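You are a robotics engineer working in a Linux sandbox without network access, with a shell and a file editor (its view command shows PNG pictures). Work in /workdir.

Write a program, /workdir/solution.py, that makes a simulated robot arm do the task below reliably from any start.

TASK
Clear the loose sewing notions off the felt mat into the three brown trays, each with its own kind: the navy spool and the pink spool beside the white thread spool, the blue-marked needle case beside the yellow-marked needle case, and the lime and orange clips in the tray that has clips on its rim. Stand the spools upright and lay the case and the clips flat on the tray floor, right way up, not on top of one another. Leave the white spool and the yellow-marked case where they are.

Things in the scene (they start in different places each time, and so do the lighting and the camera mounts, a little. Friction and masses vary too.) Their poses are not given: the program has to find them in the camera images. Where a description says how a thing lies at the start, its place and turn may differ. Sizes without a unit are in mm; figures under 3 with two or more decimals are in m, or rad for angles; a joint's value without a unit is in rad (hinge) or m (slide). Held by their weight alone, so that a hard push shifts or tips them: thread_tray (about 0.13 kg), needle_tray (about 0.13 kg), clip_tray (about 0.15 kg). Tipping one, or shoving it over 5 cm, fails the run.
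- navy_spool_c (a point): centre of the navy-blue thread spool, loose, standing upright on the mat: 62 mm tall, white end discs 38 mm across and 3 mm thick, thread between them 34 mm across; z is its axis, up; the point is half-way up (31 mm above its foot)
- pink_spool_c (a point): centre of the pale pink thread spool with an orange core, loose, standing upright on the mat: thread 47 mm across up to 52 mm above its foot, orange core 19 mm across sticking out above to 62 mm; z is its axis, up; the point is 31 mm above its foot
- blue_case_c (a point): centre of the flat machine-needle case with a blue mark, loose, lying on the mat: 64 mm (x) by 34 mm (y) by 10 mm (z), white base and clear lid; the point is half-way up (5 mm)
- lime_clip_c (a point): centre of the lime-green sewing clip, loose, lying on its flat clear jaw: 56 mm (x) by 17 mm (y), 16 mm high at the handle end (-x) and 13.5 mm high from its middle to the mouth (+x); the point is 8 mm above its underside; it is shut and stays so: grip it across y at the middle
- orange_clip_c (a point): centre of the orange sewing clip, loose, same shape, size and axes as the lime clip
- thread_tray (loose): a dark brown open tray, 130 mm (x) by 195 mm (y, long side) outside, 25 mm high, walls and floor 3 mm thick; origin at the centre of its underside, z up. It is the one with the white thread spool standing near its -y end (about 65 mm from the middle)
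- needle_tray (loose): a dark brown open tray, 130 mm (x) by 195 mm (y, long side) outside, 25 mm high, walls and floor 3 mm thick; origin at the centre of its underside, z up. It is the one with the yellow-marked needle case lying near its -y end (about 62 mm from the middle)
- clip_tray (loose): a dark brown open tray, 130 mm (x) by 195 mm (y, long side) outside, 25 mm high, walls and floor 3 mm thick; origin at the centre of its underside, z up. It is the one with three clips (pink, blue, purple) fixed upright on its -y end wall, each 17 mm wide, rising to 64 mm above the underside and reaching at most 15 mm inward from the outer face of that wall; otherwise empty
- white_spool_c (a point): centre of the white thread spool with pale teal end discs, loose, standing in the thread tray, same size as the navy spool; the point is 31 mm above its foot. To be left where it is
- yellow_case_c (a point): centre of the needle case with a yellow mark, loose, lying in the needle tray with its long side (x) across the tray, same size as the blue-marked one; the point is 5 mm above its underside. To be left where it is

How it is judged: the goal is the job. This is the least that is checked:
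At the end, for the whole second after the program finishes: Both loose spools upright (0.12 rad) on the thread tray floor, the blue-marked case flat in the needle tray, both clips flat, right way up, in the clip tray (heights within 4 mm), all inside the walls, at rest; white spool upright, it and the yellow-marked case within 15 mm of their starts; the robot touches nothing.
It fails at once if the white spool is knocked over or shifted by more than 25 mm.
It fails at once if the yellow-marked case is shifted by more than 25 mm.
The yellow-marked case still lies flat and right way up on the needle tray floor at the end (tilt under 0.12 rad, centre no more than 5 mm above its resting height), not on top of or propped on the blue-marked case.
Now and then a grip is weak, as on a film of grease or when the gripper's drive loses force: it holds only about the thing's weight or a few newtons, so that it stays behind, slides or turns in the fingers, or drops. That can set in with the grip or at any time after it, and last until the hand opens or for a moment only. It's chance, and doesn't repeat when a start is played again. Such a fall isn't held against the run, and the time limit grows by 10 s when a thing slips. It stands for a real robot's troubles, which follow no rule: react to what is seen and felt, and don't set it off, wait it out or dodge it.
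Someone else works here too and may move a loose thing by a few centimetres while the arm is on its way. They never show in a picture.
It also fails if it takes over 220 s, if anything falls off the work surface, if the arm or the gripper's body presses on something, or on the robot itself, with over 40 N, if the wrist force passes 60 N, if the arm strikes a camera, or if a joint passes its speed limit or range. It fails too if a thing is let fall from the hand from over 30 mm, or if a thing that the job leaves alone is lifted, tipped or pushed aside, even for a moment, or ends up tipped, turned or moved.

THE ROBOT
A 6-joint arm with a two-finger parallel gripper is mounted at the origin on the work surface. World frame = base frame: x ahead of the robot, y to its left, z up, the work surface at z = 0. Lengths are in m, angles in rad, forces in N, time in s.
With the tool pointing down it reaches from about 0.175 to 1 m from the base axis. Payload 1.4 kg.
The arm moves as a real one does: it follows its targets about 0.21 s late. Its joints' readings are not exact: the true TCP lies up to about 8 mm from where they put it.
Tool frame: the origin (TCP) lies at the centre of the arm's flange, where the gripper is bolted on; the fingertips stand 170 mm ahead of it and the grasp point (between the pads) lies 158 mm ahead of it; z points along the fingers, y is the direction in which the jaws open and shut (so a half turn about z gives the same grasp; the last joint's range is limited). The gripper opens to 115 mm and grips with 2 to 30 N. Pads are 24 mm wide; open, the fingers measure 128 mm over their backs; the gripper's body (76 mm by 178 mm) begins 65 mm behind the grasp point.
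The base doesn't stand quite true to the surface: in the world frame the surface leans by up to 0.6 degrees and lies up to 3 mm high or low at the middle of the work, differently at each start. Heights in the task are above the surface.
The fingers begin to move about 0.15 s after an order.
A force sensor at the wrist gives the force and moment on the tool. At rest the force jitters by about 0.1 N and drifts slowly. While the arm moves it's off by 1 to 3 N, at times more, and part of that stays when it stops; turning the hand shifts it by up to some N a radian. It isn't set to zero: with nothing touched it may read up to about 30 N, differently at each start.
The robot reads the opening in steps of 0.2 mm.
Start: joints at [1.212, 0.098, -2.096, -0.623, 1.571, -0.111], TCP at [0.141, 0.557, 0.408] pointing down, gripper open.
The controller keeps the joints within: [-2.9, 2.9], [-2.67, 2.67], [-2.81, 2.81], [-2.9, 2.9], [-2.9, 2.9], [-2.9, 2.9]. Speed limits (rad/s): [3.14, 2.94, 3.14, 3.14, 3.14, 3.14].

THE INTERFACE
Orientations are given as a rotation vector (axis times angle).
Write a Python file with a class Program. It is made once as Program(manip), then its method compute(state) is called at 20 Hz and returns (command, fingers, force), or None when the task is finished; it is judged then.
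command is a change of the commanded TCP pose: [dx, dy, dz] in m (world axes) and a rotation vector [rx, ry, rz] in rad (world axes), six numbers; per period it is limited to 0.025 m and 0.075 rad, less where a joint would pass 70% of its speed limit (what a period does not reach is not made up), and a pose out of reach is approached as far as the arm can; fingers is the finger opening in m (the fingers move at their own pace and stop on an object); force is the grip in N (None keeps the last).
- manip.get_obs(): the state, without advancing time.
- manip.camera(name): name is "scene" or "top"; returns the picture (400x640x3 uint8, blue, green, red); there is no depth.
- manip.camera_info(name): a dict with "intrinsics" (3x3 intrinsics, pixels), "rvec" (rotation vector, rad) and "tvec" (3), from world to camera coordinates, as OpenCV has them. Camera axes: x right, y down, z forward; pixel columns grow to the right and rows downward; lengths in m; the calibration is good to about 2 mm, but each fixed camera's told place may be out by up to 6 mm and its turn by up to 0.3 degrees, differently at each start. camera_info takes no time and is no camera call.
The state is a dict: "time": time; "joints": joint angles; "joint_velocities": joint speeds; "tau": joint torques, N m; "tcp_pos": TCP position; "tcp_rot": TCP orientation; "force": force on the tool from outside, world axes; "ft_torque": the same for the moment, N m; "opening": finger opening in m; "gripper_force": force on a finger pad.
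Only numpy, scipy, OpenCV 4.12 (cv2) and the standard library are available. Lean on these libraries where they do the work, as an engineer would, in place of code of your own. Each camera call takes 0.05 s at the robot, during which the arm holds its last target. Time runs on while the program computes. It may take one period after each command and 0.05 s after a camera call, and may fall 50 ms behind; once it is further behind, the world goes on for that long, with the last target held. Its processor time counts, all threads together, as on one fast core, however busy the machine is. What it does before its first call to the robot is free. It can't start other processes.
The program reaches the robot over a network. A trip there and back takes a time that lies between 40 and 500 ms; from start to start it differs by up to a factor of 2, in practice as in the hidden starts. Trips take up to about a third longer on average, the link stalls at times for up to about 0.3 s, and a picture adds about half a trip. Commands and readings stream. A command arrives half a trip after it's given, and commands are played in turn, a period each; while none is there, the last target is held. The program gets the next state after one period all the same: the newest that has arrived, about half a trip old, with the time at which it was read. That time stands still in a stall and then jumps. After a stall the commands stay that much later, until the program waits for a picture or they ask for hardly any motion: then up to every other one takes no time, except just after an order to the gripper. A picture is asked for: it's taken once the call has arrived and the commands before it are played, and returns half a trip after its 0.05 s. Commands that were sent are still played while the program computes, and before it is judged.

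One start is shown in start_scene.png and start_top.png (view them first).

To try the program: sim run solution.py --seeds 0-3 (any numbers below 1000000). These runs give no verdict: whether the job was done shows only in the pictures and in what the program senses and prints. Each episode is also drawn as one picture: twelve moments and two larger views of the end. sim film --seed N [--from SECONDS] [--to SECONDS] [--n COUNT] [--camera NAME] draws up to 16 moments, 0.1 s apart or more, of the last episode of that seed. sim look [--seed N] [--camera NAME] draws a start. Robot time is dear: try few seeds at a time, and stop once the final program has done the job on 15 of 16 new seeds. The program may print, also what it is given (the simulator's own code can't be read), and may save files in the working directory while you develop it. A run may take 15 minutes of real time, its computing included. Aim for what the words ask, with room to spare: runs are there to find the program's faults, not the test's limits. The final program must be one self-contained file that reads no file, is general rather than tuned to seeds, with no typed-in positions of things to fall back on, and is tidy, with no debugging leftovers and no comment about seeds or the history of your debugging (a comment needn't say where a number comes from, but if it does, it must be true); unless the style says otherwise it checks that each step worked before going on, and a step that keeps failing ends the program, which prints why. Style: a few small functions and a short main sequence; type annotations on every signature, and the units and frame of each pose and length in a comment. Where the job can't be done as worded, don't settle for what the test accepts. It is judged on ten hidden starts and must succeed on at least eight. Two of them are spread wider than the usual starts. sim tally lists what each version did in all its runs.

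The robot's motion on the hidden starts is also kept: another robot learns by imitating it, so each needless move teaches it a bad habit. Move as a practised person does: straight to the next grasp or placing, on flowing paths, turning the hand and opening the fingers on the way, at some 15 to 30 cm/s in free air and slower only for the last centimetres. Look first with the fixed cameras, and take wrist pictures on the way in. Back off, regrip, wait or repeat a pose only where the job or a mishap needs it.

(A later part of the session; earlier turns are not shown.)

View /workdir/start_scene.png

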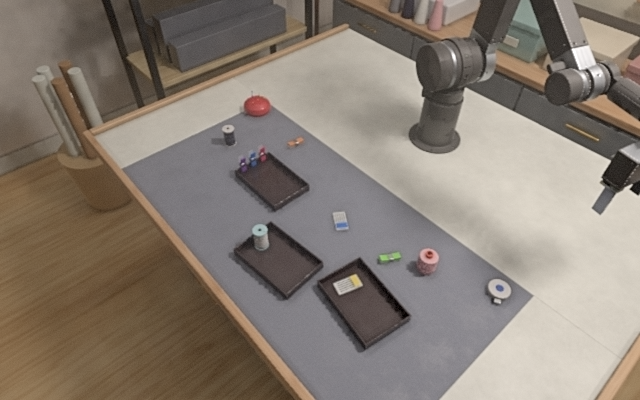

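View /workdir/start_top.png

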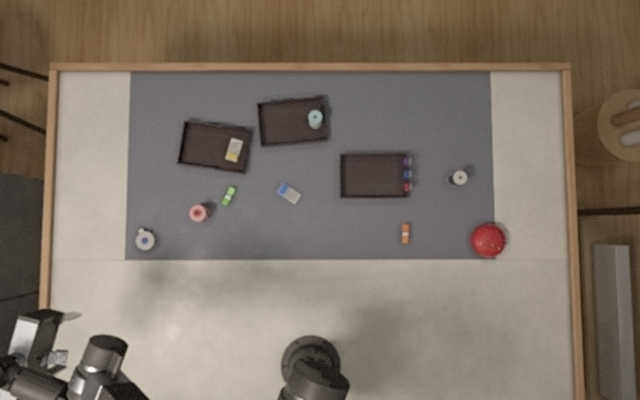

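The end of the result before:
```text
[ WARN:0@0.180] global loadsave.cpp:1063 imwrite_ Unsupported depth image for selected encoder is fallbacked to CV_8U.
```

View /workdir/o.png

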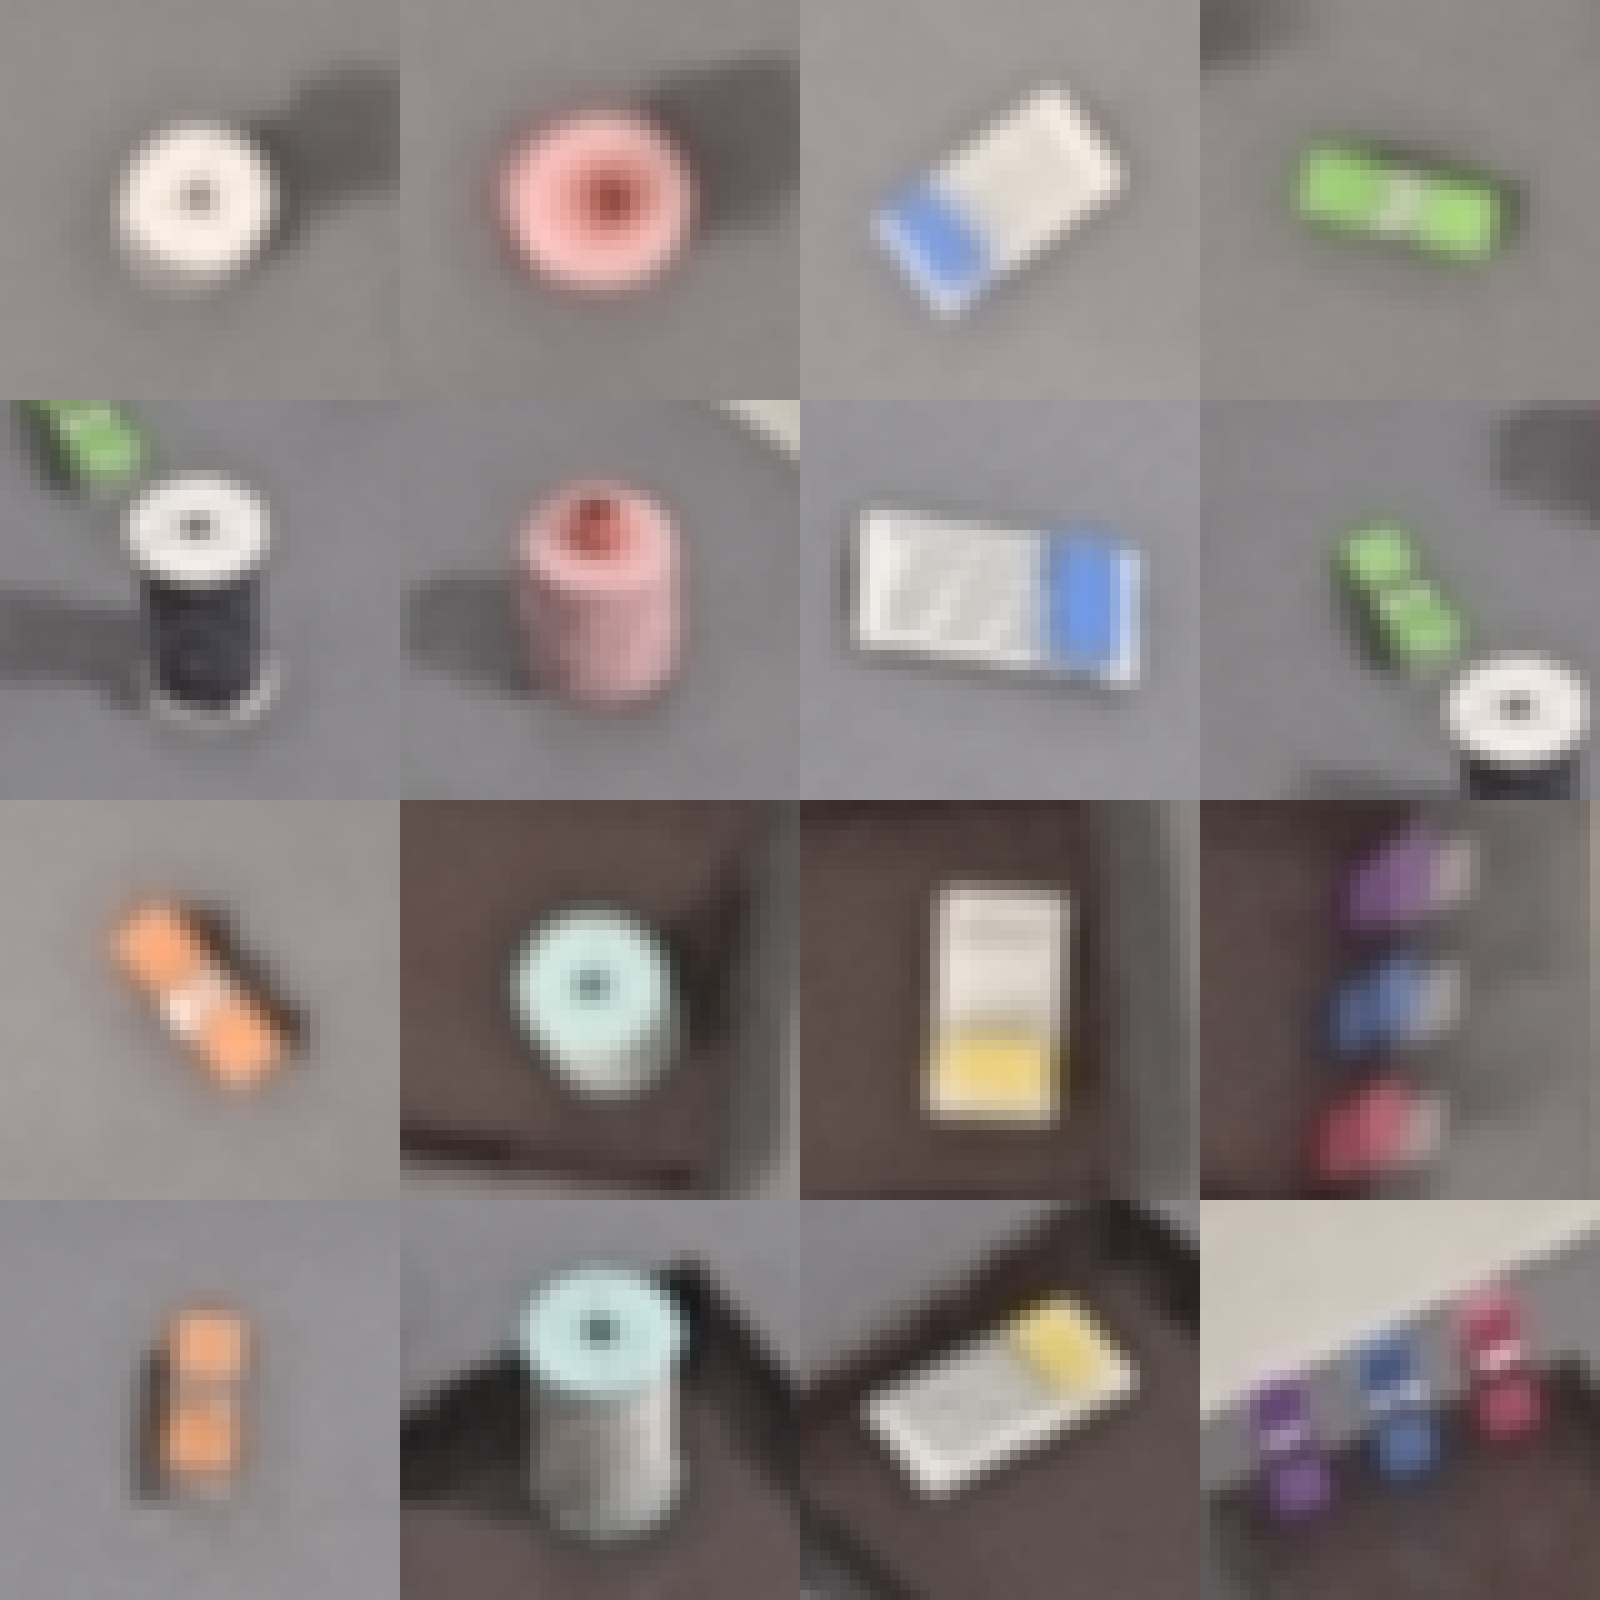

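```bash
cd /workdir; cat > vis.py <<'E'
from __future__ import annotations
from dataclasses import dataclass, field, replace
import cv2, numpy as np
from scipy.optimize import least_squares
from scipy.spatial.transform import Rotation
cv2.setNumThreads(1)
Array=np.ndarray

def box(x, y, z):
    return np.array([(a, b, c) for a in x for b in y for c in z]) / 1000
def drum(d, z):
    t=np.linspace(0,2*np.pi,20,endpoint=False)
    return np.array([(d/2*np.cos(a),d/2*np.sin(a),c) for a in t for c in z])/1000
WHITE,DARK=(1.65,1.65,1.65),(.5,.5,.5)
def spool(disc,thread):
    return [(drum(38,(-31,-28)),tuple(.7*np.array(disc))),(drum(34,(-28,28)),thread),(drum(38,(28,31)),disc),(drum(7,(31,31)),DARK)]
def case(mark):
    return [(box((-32,32),(-17,17),(-5,-1)),(1.5,1.5,1.5)),(box((-29,-11),(-15,15),(4,5)),mark)]
def clip(c):
    return [(box((-28,28),(-8.5,8.5),(2.5,6)),c),(box((-4,4),(-7,7),(5,6)),(1.2,1.3,1.3))]
MODELS={
 'navy':spool(WHITE,(.48,.42,.42)),
 'white':spool((1.55,1.6,1.35),(1.1,1.1,1.1)),
 'pink':[(drum(47,(-31,21)),(1.05,1.05,1.4)),(drum(47,(21,21)),(1.25,1.25,1.75)),(drum(19,(21,31)),(.65,.75,1.4)),(drum(8,(31,31)),(.3,.3,.7))],
 'blue':case((1.6,1.1,.8)),'yellow':case((.8,1.45,1.6)),
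 'lime':clip((.8,1.5,1.1)),'orange':clip((.8,1.15,1.7)),
 'rim':[(box((x-8.5,x+8.5),(-3,6),(10,60)),c) for x,c in((-36,(.7,.55,1.25)),(0,(1.05,.75,.6)),(36,(.9,.55,.8)))],
 'tray':[(box((-65,65),(-97.5,97.5),(0,25)),(.36,.37,.42)),(box((-56,56),(-88,88),(15,15)),(.45,.47,.55))],
}
HEIGHT=dict(navy=.031,pink=.031,white=.034,blue=.005,yellow=.008,lime=.008,orange=.008,rim=0,tray=0)
OPP=np.array([[.2,.45,.35],[0,-2,2],[1.6,-.8,-.8]],np.float32)
def features(rgb, coarse):
    f=cv2.transform(np.log(rgb+.25),OPP)
    return cv2.GaussianBlur(f,(0,0),.7)-cv2.GaussianBlur(f,(0,0),coarse)
@dataclass
class Camera:
    K:Array; R:Array; C:Array
    def project(s,p):
        q=(p-s.C)@s.R.T@s.K.T
        return q[...,:2]/q[...,2:]
    def ray(s,u):
        d=s.R.T@np.linalg.solve(s.K,[*u,1]); return d/np.linalg.norm(d)
    def at_height(s,u,z):
        d=s.ray(u); return s.C+d*(z-s.C[2])/d[2]
    def moved(s,e):
        return Camera(s.K,s.R@cv2.Rodrigues(e[:3])[0],s.C+e[3:])
def camera(i):
    R=cv2.Rodrigues(np.array(i['rvec']))[0]; return Camera(np.array(i['intrinsics']),R,-R.T@i['tvec'])
SIG=2.5
class View:
    def __init__(s,cam,img):
        s.cam=cam; s.raw=img
        g=np.array([(x,y,0) for x in np.linspace(.3,.8,20) for y in np.linspace(-.5,.5,40)])
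        u=np.clip(cam.project(g).astype(int),0,(639,399))
        s.img=img.astype(np.float32)/np.median(img[u[:,1],u[:,0]],0).astype(np.float32)
        s.F=features(s.img,SIG); s.E=(s.F**2).sum(2)
def render(cam,parts,p,R,ground):
    if (cam.C-p)@R[:,2]<0: parts=parts[::-1]
    us=[cam.project(v@R.T+p) for v,_ in parts]
    al=np.vstack(us); lo=np.floor(al.min(0)).astype(int)-4; n=np.ceil(al.max(0)).astype(int)+5-lo
    big=np.empty((n[1]*4,n[0]*4,4),np.float32); big[:]=(*ground,0)
    for u,(_,c) in zip(us,parts):
        cv2.fillConvexPoly(big,cv2.convexHull(np.rint(((u-lo+.5)*4-.5)*16).astype(np.int32)),(*c,1),shift=4)
    sm=cv2.GaussianBlur(cv2.resize(big,tuple(n),interpolation=cv2.INTER_AREA),(0,0),.7)
    W=np.minimum(cv2.GaussianBlur(sm[...,3],(0,0),1.5)*6,1)
    return features(sm[...,:3],SIG),W,lo
def peak(m):
    _,s,_,(x,y)=cv2.minMaxLoc(m)
    o=np.array([x,y],float)
    if 0<x<m.shape[1]-1 and 0<y<m.shape[0]-1:
        for k,(a,b) in enumerate((m[y,[x-1,x+1]],m[[y-1,y+1],x])): o[k]+=.5*(b-a)/(2*s-a-b+1e-9)
    return s,o
def match(view,parts,p,R,reach,ground=(1,1,1)):
    T,W,lo=render(view.cam,parts,p,R,ground)
    d=view.cam.project(p+np.array([(a,b,0) for a in(-1,1) for b in(-1,1)])*reach)-view.cam.project(p)
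    a=np.maximum(lo+np.floor(d.min(0)).astype(int),0); b=np.minimum(lo+W.shape[::-1]+np.ceil(d.max(0)).astype(int),(640,400))
    if np.any(b-a<W.shape[::-1]): return 0,view.cam.project(p)
    roi=np.s_[a[1]:b[1],a[0]:b[0]]
    TW=T*W[...,None]; et=(TW*T).sum()
    c=cv2.matchTemplate(view.F[roi],TW,cv2.TM_CCORR); e=cv2.matchTemplate(view.E[roi],W,cv2.TM_CCORR)
    s,o=peak(c/np.sqrt(et*(np.maximum(e,0)+.15*et)))
    return s,view.cam.project(p)+a+o-lo
def Rz(y): return Rotation.from_euler('z',y).as_matrix()
def locate(view,name,p,yaws,reach,ground=(1,1,1)):
    parts=MODELS[name]
    s,u,yaw=max(((*match(view,parts,p,Rz(y),reach,ground),y) for y in yaws),key=lambda r:r[0])
    p=view.cam.at_height(u,p[2])
    if name not in('navy','white','pink'):
      for step in(.15,.06):
        sc=[match(view,parts,p,Rz(yaw+k*step),.01,ground)[0] for k in(-1,0,1)]
        yaw+=step*np.clip(.5*(sc[2]-sc[0])/max(2*sc[1]-sc[0]-sc[2],1e-6),-1,1)
    s,u=match(view,parts,p,Rz(yaw),.01,ground)
    return s,view.cam.at_height(u,p[2]),yaw,u
FLOOR=(.45,.47,.55)
def survey(top):
    out={}
    for n in MODELS:
        if n=='tray':continue
        N={'navy':1,'white':1,'pink':1,'lime':8,'orange':8}.get(n,16)
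        out[n]=locate(top,n,np.array([.52,0,HEIGHT[n]]),np.arange(N)*np.pi/8,np.array([.3,.58,0]),FLOOR if n in('white','yellow') else (.7,.7,.75) if n=='rim' else(1,1,1))
    for n in('white','yellow','rim'):
        out['t'+n]=locate(top,'tray',out[n][1]*[1,1,0],np.arange(12)*np.pi/12,.105)
    return out
E
cat > t1.py <<'E'
from vis import *
import pickle,glob,time
np.set_printoptions(precision=2,suppress=True,linewidth=200)
ims=[]
for f in sorted(glob.glob('data/p*.pkl')):
    d=pickle.load(open(f,'rb')); t=time.process_time()
    top=View(camera(d['top_info']),d['top'][0]); sc=View(camera(d['scene_info']),d['scene'][0])
    o=survey(top); t=time.process_time()-t
    print(f[-7:-4],round(t,2),' '.join(f'{n}:{v[0]:.2f}' for n,v in o.items()))
    print('     sc ',' '.join(f"{n}:{locate(sc,n,v[1],[v[2]],.03,FLOOR if n in('white','yellow') else(1,1,1))[0]:.2f}" for n,v in o.items() if n in MODELS))
    im=cv2.resize(d['top'][0],None,fx=2,fy=2)
    for n,(s,p,y,u) in o.items():
        for v,_ in MODELS.get(n,MODELS['tray'])[:3 if n in MODELS else 1]:
            cv2.polylines(im,[cv2.convexHull(((top.cam.project(v@Rz(y).T+p)*2+.5)*16).astype('i4'))],True,(0,255,255),1,shift=4)
    ims.append(im[140:540,240:1040])
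cv2.imwrite('m.png',np.vstack([np.hstack(ims[i:i+3]) for i in range(0,15,3)]))
E
python3 t1.py
```

View /workdir/m.png

```text
000 1.77 navy:0.75 white:0.82 pink:0.65 blue:0.75 yellow:0.81 lime:0.61 orange:0.53 rim:0.34 twhite:0.49 tyellow:0.54 trim:0.18
     sc  navy:0.85 white:0.72 pink:0.67 blue:0.73 yellow:0.83 lime:0.58 orange:0.61 rim:0.46
001 1.87 navy:0.81 white:0.83 pink:0.66 blue:0.75 yellow:0.80 lime:0.62 orange:0.64 rim:0.58 twhite:0.57 tyellow:0.42 trim:0.50
     sc  navy:0.86 white:0.75 pink:0.65 blue:0.72 yellow:0.76 lime:0.53 orange:0.67 rim:0.39
002 1.87 navy:0.79 white:0.78 pink:0.68 blue:0.75 yellow:0.82 lime:0.59 orange:0.59 rim:0.52 twhite:0.55 tyellow:0.51 trim:0.63
     sc  navy:0.87 white:0.77 pink:0.68 blue:0.76 yellow:0.80 lime:0.61 orange:0.57 rim:0.39
003 1.22 navy:0.84 white:0.70 pink:0.68 blue:0.74 yellow:0.81 lime:0.61 orange:0.46 rim:0.52 twhite:0.18 tyellow:0.33 trim:0.59
     sc  navy:0.85 white:0.38 pink:0.70 blue:0.78 yellow:0.81 lime:0.65 orange:0.39 rim:0.40
004 1.32 navy:0.87 white:0.73 pink:0.65 blue:0.76 yellow:0.80 lime:0.64 orange:0.56 rim:0.49 twhite:0.52 tyellow:0.46 trim:0.52
     sc  navy:0.87 white:0.65 pink:0.60 blue:0.60 yellow:0.79 lime:0.47 orange:0.60 rim:0.45
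005 1.49 navy:0.76 white:0.80 pink:0.68 blue:0.73 yellow:0.77 lime:0.57 orange:0.63 rim:0.30 twhite:0.56 tyellow:0.59 trim:0.27
     sc  navy:0.88 white:0.75 pink:0.72 blue:0.80 yellow:0.83 lime:0.65 orange:0.64 rim:0.44
006 1.42 navy:0.81 white:0.74 pink:0.70 blue:0.77 yellow:0.80 lime:0.58 orange:0.59 rim:0.46 twhite:0.46 tyellow:0.54 trim:0.11
     sc  navy:0.74 white:0.61 pink:0.58 blue:0.46 yellow:0.63 lime:0.41 orange:0.48 rim:0.27
007 1.71 navy:0.85 white:0.83 pink:0.65 blue:0.75 yellow:0.81 lime:0.61 orange:0.66 rim:0.54 twhite:0.59 tyellow:0.48 trim:0.33
     sc  navy:0.87 white:0.73 pink:0.61 blue:0.70 yellow:0.81 lime:0.50 orange:0.52 rim:0.37
008 1.28 navy:0.83 white:0.80 pink:0.67 blue:0.76 yellow:0.81 lime:0.59 orange:0.63 rim:0.35 twhite:0.60 tyellow:0.46 trim:0.20
     sc  navy:0.83 white:0.81 pink:0.62 blue:0.73 yellow:0.80 lime:0.59 orange:0.63 rim:0.49
009 1.39 navy:0.75 white:0.77 pink:0.68 blue:0.76 yellow:0.73 lime:0.60 orange:0.71 rim:0.27 twhite:0.51 tyellow:0.36 trim:0.31
     sc  navy:0.86 white:0.74 pink:0.68 blue:0.81 yellow:0.83 lime:0.58 orange:0.68 rim:0.39
010 1.73 navy:0.79 white:0.40 pink:0.70 blue:0.77 yellow:0.80 lime:0.60 orange:0.66 rim:0.23 twhite:0.32 tyellow:0.49 trim:0.26
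     sc  navy:0.85 white:0.25 pink:0.42 blue:0.57 yellow:0.73 lime:0.51 orange:0.68 rim:0.41
011 1.24 navy:0.78 white:0.77 pink:0.69 blue:0.59 yellow:0.76 lime:0.61 orange:0.62 rim:0.45 twhite:0.60 tyellow:0.35 trim:0.15
     sc  navy:0.87 white:0.68 pink:0.63 blue:0.69 yellow:0.76 lime:0.57 orange:0.62 rim:0.32
012 1.25 navy:0.80 white:0.82 pink:0.66 blue:0.70 yellow:0.81 lime:0.65 orange:0.64 rim:0.53 twhite:0.40 tyellow:0.32 trim:0.50
     sc  navy:0.85 white:0.74 pink:0.63 blue:0.74 yellow:0.82 lime:0.57 orange:0.64 rim:0.50
013 1.27 navy:0.86 white:0.68 pink:0.54 blue:0.65 yellow:0.82 lime:0.65 orange:0.67 rim:0.17 twhite:0.54 tyellow:0.46 trim:0.27
     sc  navy:0.88 white:0.75 pink:0.63 blue:0.80 yellow:0.82 lime:0.67 orange:0.67 rim:0.45
014 1.29 navy:0.83 white:0.73 pink:0.65 blue:0.77 yellow:0.77 lime:0.54 orange:0.62 rim:0.31 twhite:0.39 tyellow:0.54 trim:0.37
     sc  navy:0.85 white:0.70 pink:0.65 blue:0.75 yellow:0.80 lime:0.44 orange:0.60 rim:0.34
015 1.66 navy:0.80 white:0.44 pink:0.63 blue:0.75 yellow:0.77 lime:0.61 orange:0.54 rim:0.47 twhite:0.34 tyellow:0.57 trim:0.27
     sc  navy:0.84 white:0.21 pink:0.63 blue:0.76 yellow:0.80 lime:0.64 orange:0.62 rim:0.42
```

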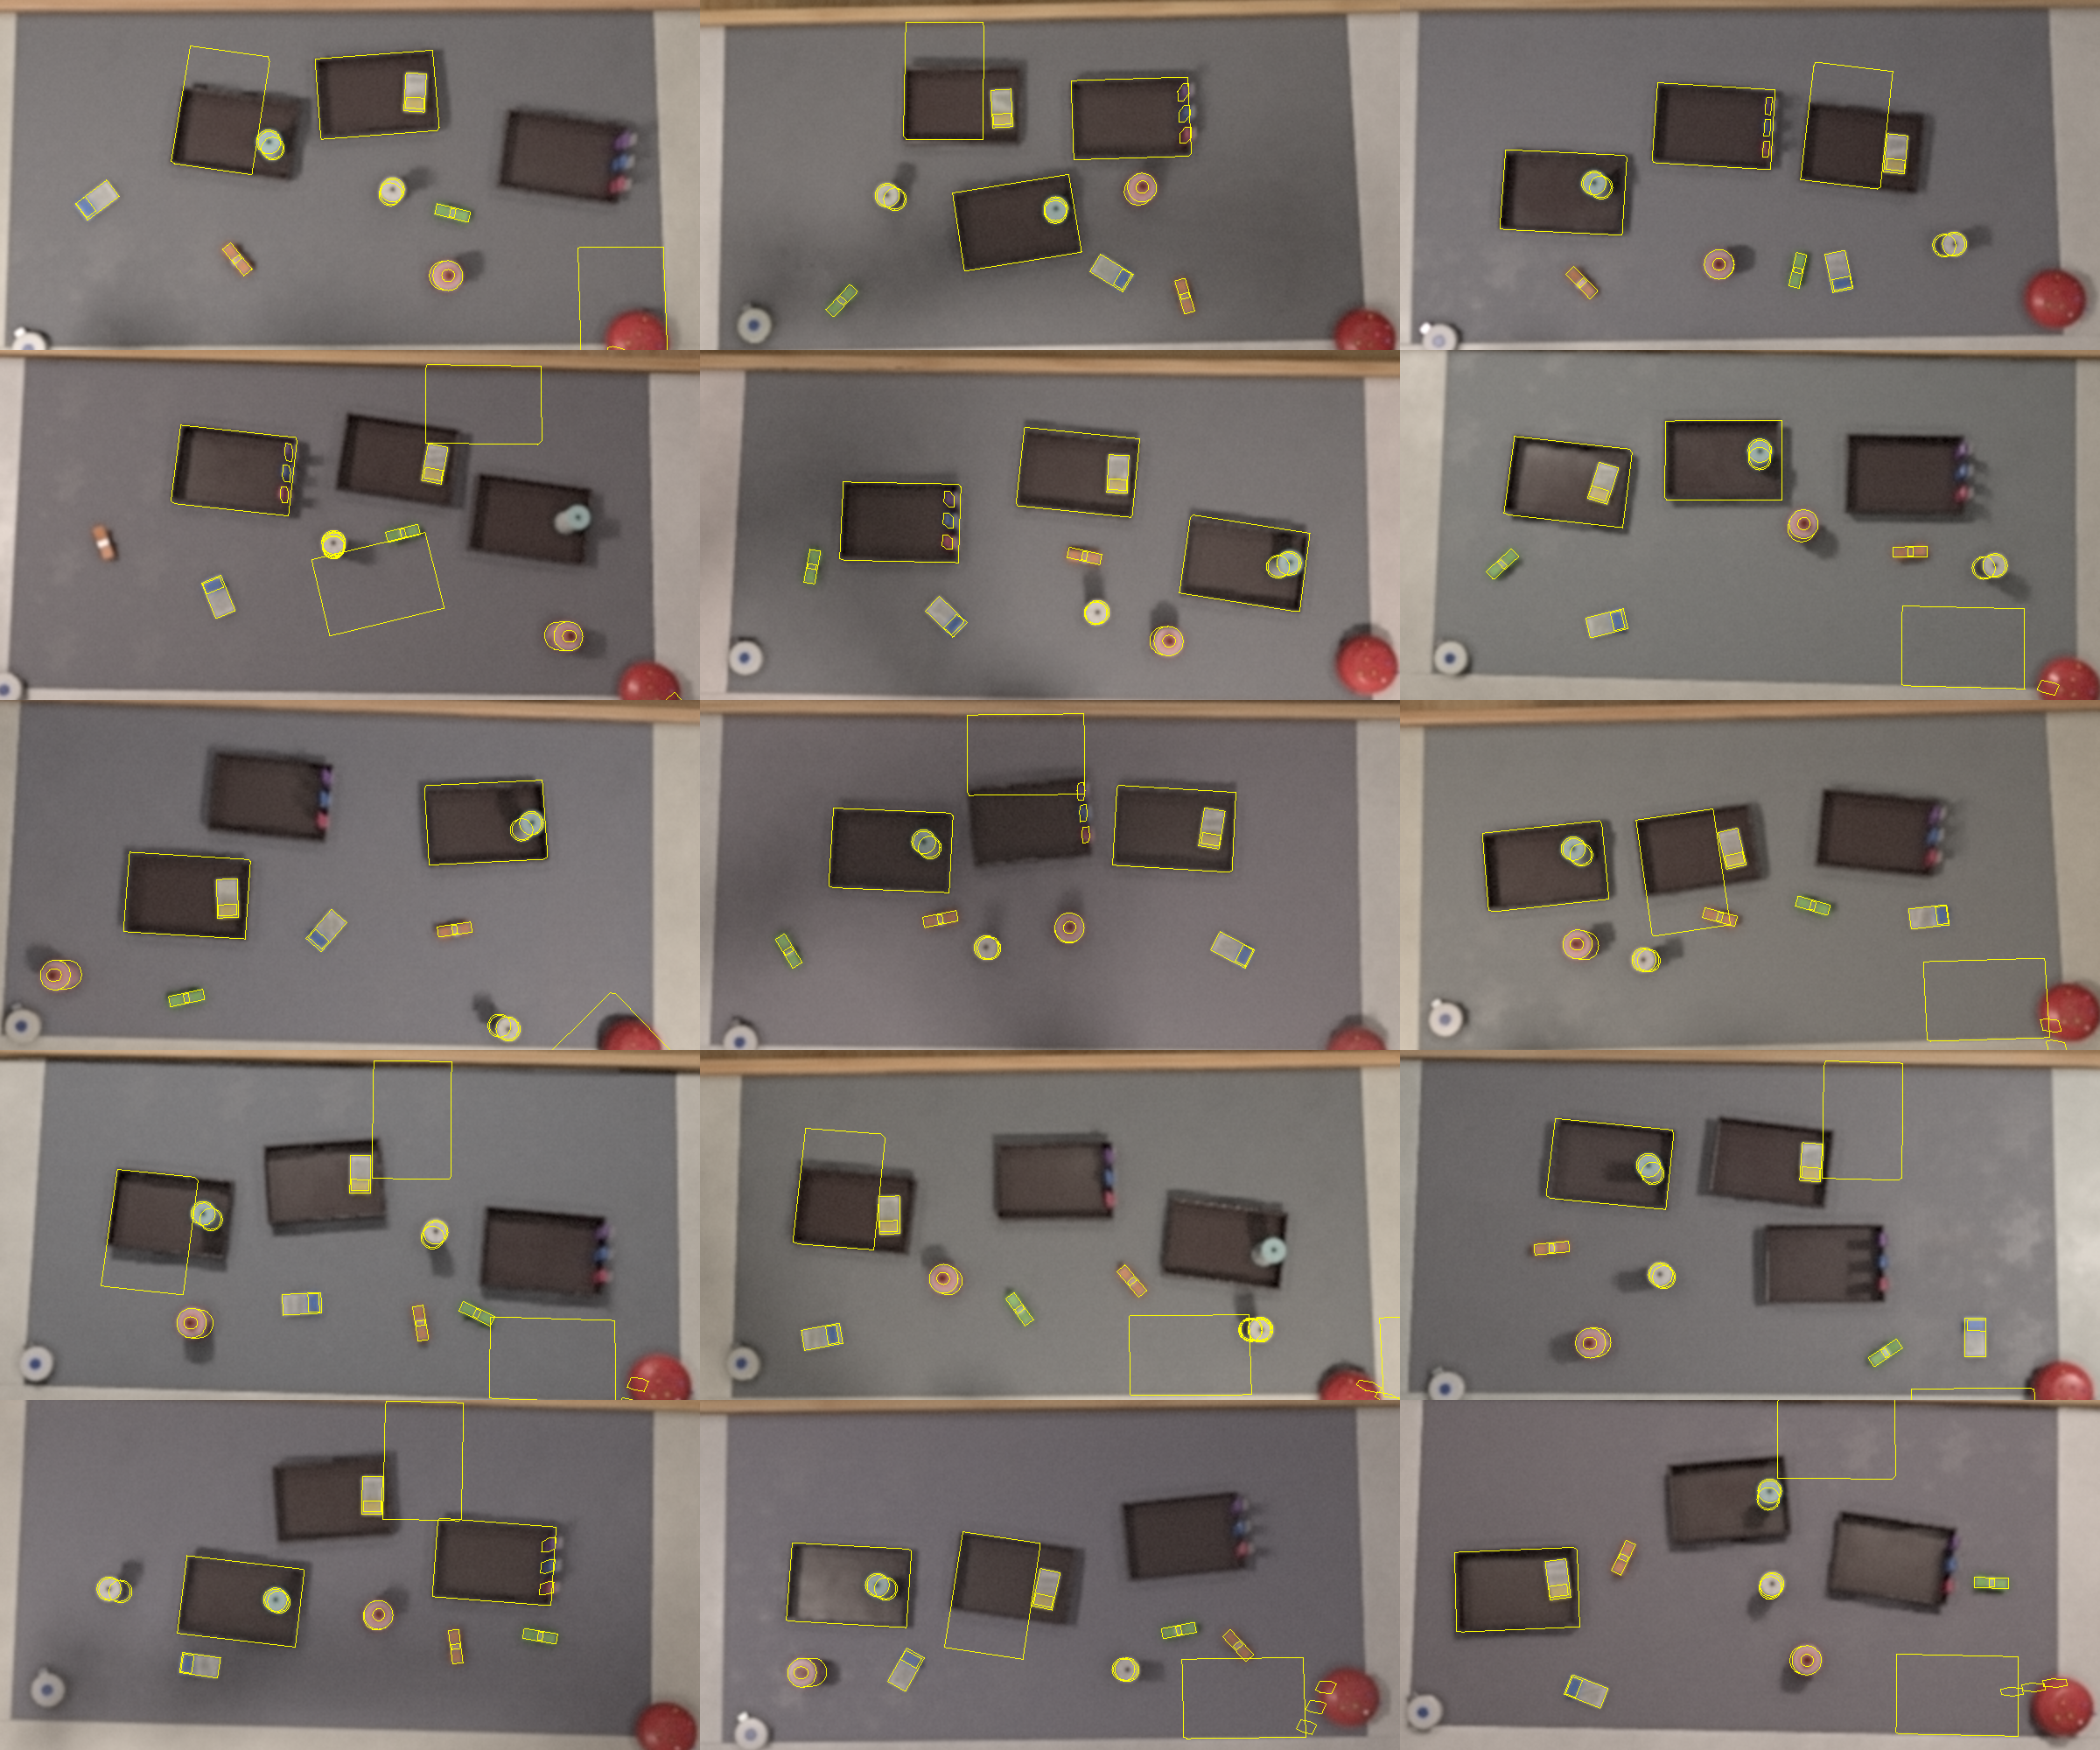

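```bash
cd /workdir; cat > t2.py <<'E'
from vis import *
import pickle,glob,time
ims=[]
for k in (0,4,7,10,11,13,15,6):
    d=pickle.load(open('data/p%03d.pkl'%k,'rb'))
    top=View(camera(d['top_info']),d['top'][0])
    I=cv2.GaussianBlur(top.img,(0,0),.8)
    red=I[...,2]-I[...,:2].mean(2); L=I.mean(2)
    a=np.clip(red/L/.25,0,1); b=np.clip(L,0,1)
    t=np.clip(np.maximum((red/L-.04)/.08*(L<.85), (.5-L)/.12),0,1)
    ims.append(np.hstack([x[60:260,110:530] for x in(a,b,t)])*255)
cv2.imwrite('m.png',np.vstack(ims).astype('u1'))
E
python3 t2.py
```

View /workdir/m.png

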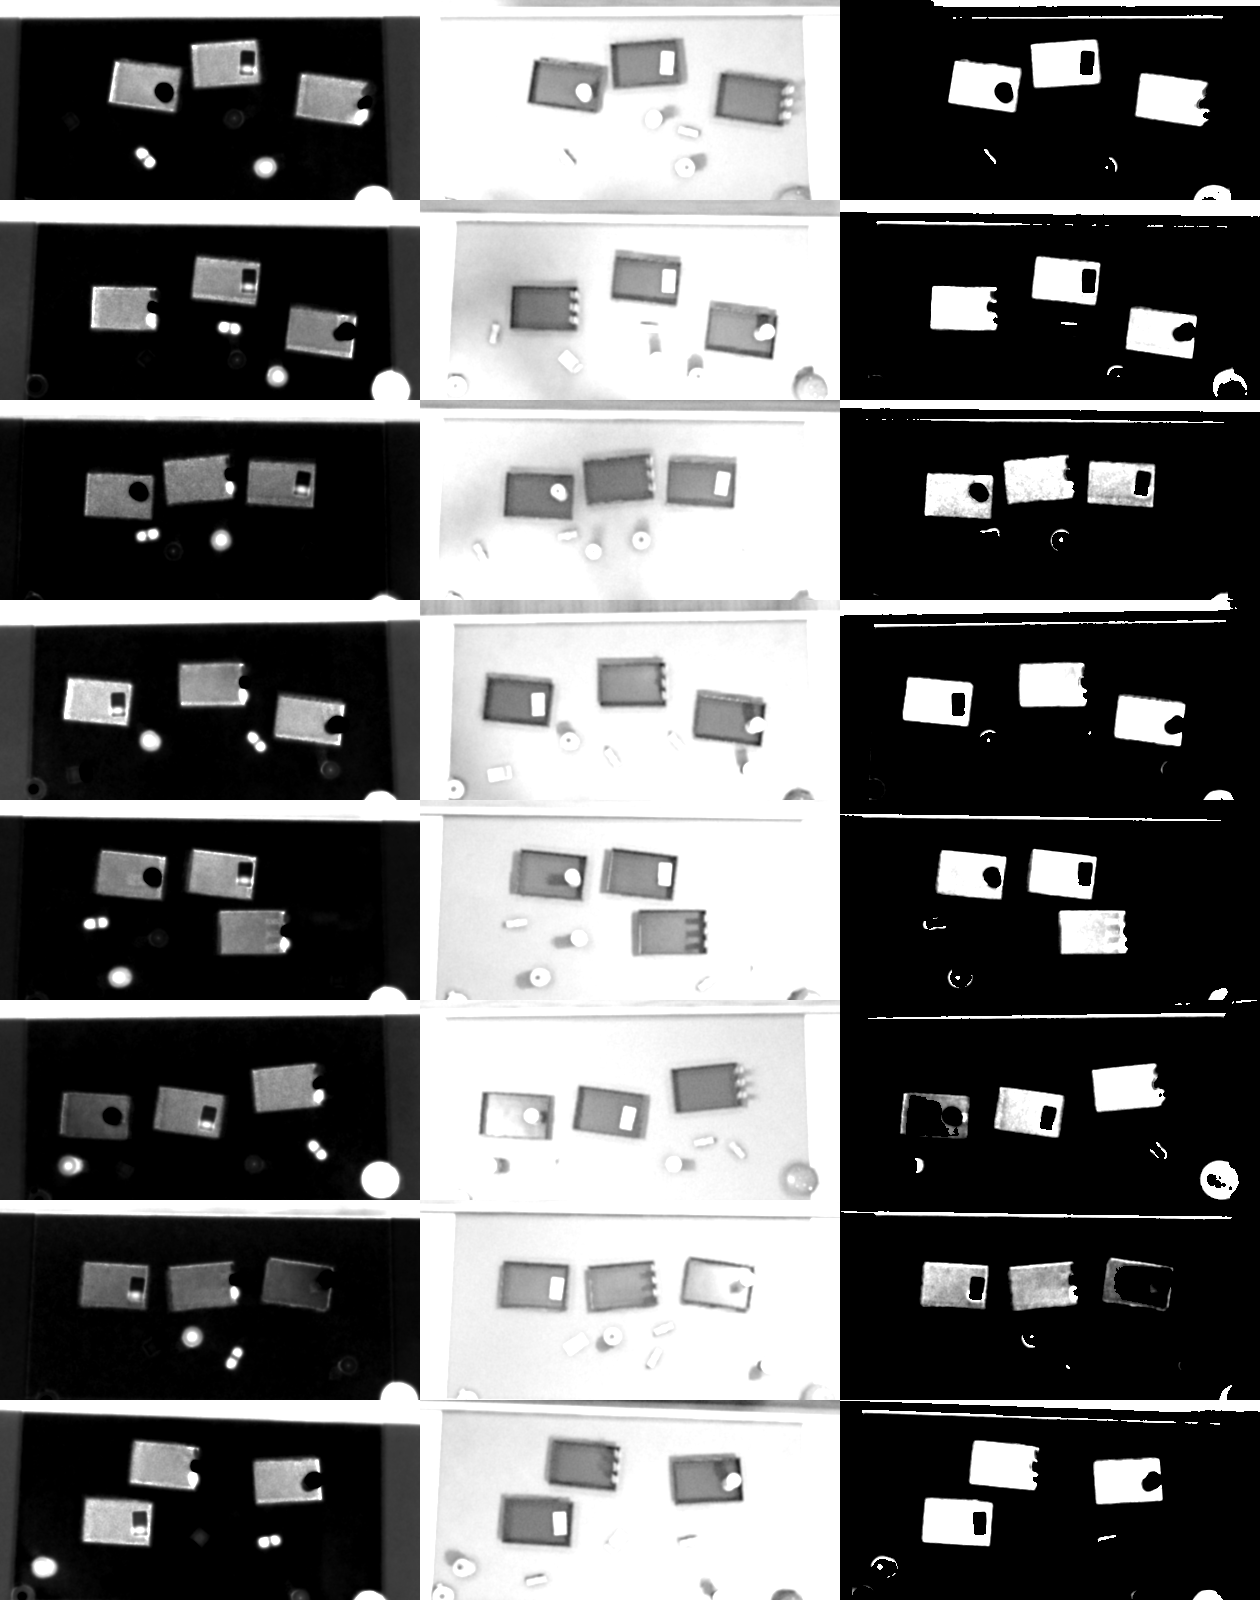

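```bash
cd /workdir; python3 - <<'E'
s=open('vis.py').read()
a=s.index('OPP='); b=s.index('@dataclass')
s=s[:a]+'''OPP=np.array([[.2,.45,.35],[0,-1.6,1.6],[1.4,-.7,-.7]],np.float32)
def blur(a,s): return cv2.GaussianBlur(a,(0,0),s)
def colours(rgb):
    f=blur(cv2.transform(np.log(rgb+.25),OPP),.7)
    f[...,0]-=blur(f[...,0],2.5)
    return f
def brown(rgb):
    rgb=blur(rgb,.8)
    r=np.clip(rgb[...,2]/(rgb.mean(2)+1e-3)-1,0,.06)[...,None]*10
    return (blur(r,.7)-blur(r,3))[...,None]
'''+s[b:]
s=s.replace("s.F=features(s.img,SIG); s.E=(s.F**2).sum(2)","s.F={f:f(s.img) for f in(colours,brown)}; s.E={f:(v**2).sum(2) for f,v in s.F.items()}")
s=s.replace("return features(sm[...,:3],SIG),W,lo","return sm[...,:3],W,lo")
s=s.replace("    T,W,lo=render(view.cam,parts,p,R,ground)\n","    T,W,lo=render(view.cam,parts,p,R,ground)\n    f=brown if parts is MODELS['tray'] else colours\n    T=f(T)\n    if f is brown: W=np.minimum(blur(abs(T[...,0]),1)*15,1)\n")
s=s.replace("view.F[roi]","view.F[f][roi]").replace("view.E[roi]","view.E[f][roi]")
s=s.replace(",(.36,.37,.42)),(box((-56,56),(-88,88),(15,15)),(.45,.47,.55))]",",(.45,.47,.55))]")
s=s[:s.index('def survey')]+'''
MID=np.array([.52,0,0]);AREA=np.array([.3,.58,0])
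def survey(top):
    out={}
    for n in ('navy','pink','blue','lime','orange'):
        N={'navy':1,'white':1,'pink':1,'lime':8,'orange':8}.get(n,16)
        out[n]=locate(top,n,MID+[0,0,HEIGHT[n]],np.arange(N)*np.pi/8,AREA)
    trays=[]
    for k in range(3):
        r=locate(top,'tray',MID,np.arange(12)*np.pi/12,AREA); trays.append(r)
        h=cv2.convexHull(top.cam.project(box((-70,70),(-102,102),(0,25))@Rz(r[2]).T+r[1]).astype('i4'))
        cv2.fillConvexPoly(top.F[brown],h,0)
    for n in('white','yellow'):
        c=[(locate(top,n,t[1]+[0,0,HEIGHT[n]]+Rz(t[2])@[0,e*.063,0],[0] if n=='white' else [t[2],t[2]+np.pi],.035,FLOOR),i) for i,t in enumerate(trays) for e in(-1,1)]
        out[n],i=max(c,key=lambda r:r[0][0]); out['t'+n]=trays.pop(i)
    out['tc']=trays[0]
    return out
'''
open('vis.py','w').write(s)
E
python3 t1.py
```

View /workdir/m.png

```text
000 1.37 navy:0.71 pink:0.86 blue:0.85 lime:0.86 orange:0.85 white:0.85 twhite:0.84 yellow:0.86 tyellow:0.85 tc:0.48
     sc  navy:0.81 pink:0.86 blue:0.88 lime:0.82 orange:0.86 white:0.72 yellow:0.87
001 1.22 navy:0.73 pink:0.86 blue:0.84 lime:0.84 orange:0.87 white:0.83 twhite:0.84 yellow:0.86 tyellow:0.75 tc:0.70
     sc  navy:0.79 pink:0.88 blue:0.83 lime:0.82 orange:0.86 white:0.76 yellow:0.85
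002 1.22 navy:0.73 pink:0.87 blue:0.86 lime:0.86 orange:0.85 white:0.84 twhite:0.82 yellow:0.87 tyellow:0.82 tc:0.72
     sc  navy:0.84 pink:0.88 blue:0.84 lime:0.84 orange:0.87 white:0.78 yellow:0.86
003 1.28 navy:0.79 pink:0.87 blue:0.85 lime:0.86 orange:0.80 white:0.84 twhite:0.79 yellow:0.87 tyellow:0.86 tc:0.70
     sc  navy:0.82 pink:0.88 blue:0.86 lime:0.86 orange:0.88 white:0.74 yellow:0.87
004 1.27 navy:0.84 pink:0.85 blue:0.86 lime:0.86 orange:0.85 white:0.79 twhite:0.73 yellow:0.85 tyellow:0.78 tc:0.75
     sc  navy:0.78 pink:0.82 blue:0.73 lime:0.76 orange:0.83 white:0.67 yellow:0.84
005 1.28 navy:0.65 pink:0.87 blue:0.85 lime:0.83 orange:0.87 white:0.84 twhite:0.77 yellow:0.84 tyellow:0.82 tc:0.67
     sc  navy:0.85 pink:0.89 blue:0.88 lime:0.88 orange:0.86 white:0.77 yellow:0.88
006 1.32 navy:0.63 pink:0.88 blue:0.83 lime:0.86 orange:0.86 white:0.80 twhite:0.77 yellow:0.86 tyellow:0.87 tc:0.74
     sc  navy:0.45 pink:0.85 blue:0.44 lime:0.69 orange:0.72 white:0.62 yellow:0.75
007 1.29 navy:0.79 pink:0.84 blue:0.84 lime:0.84 orange:0.86 white:0.85 twhite:0.68 yellow:0.85 tyellow:0.66 tc:0.65
     sc  navy:0.76 pink:0.83 blue:0.82 lime:0.76 orange:0.79 white:0.75 yellow:0.85
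008 1.3 navy:0.76 pink:0.85 blue:0.86 lime:0.85 orange:0.86 white:0.85 twhite:0.79 yellow:0.87 tyellow:0.83 tc:0.70
     sc  navy:0.80 pink:0.86 blue:0.83 lime:0.84 orange:0.87 white:0.80 yellow:0.86
009 1.01 navy:0.66 pink:0.87 blue:0.86 lime:0.86 orange:0.88 white:0.83 twhite:0.81 yellow:0.83 tyellow:0.83 tc:0.69
     sc  navy:0.83 pink:0.89 blue:0.88 lime:0.83 orange:0.86 white:0.74 yellow:0.88
010 0.85 navy:0.68 pink:0.88 blue:0.83 lime:0.84 orange:0.86 white:0.78 twhite:0.75 yellow:0.87 tyellow:0.82 tc:0.67
     sc  navy:0.77 pink:0.79 blue:0.71 lime:0.70 orange:0.84 white:0.62 yellow:0.80
011 0.81 navy:0.76 pink:0.86 blue:0.79 lime:0.84 orange:0.85 white:0.81 twhite:0.76 yellow:0.83 tyellow:0.76 tc:0.66
     sc  navy:0.82 pink:0.87 blue:0.75 lime:0.80 orange:0.87 white:0.71 yellow:0.82
012 0.8 navy:0.69 pink:0.86 blue:0.77 lime:0.86 orange:0.86 white:0.84 twhite:0.78 yellow:0.86 tyellow:0.84 tc:0.70
     sc  navy:0.77 pink:0.85 blue:0.81 lime:0.82 orange:0.84 white:0.74 yellow:0.86
013 0.84 navy:0.76 pink:0.86 blue:0.77 lime:0.86 orange:0.86 white:0.76 twhite:0.73 yellow:0.86 tyellow:0.78 tc:0.65
     sc  navy:0.84 pink:0.87 blue:0.85 lime:0.87 orange:0.86 white:0.75 yellow:0.87
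014 1.22 navy:0.76 pink:0.84 blue:0.85 lime:0.84 orange:0.86 white:0.79 twhite:0.79 yellow:0.83 tyellow:0.81 tc:0.67
     sc  navy:0.76 pink:0.83 blue:0.79 lime:0.73 orange:0.86 white:0.73 yellow:0.85
015 1.17 navy:0.74 pink:0.82 blue:0.84 lime:0.82 orange:0.81 white:0.61 twhite:0.75 yellow:0.84 tyellow:0.73 tc:0.47
     sc  navy:0.81 pink:0.87 blue:0.88 lime:0.86 orange:0.85 white:0.65 yellow:0.86
```

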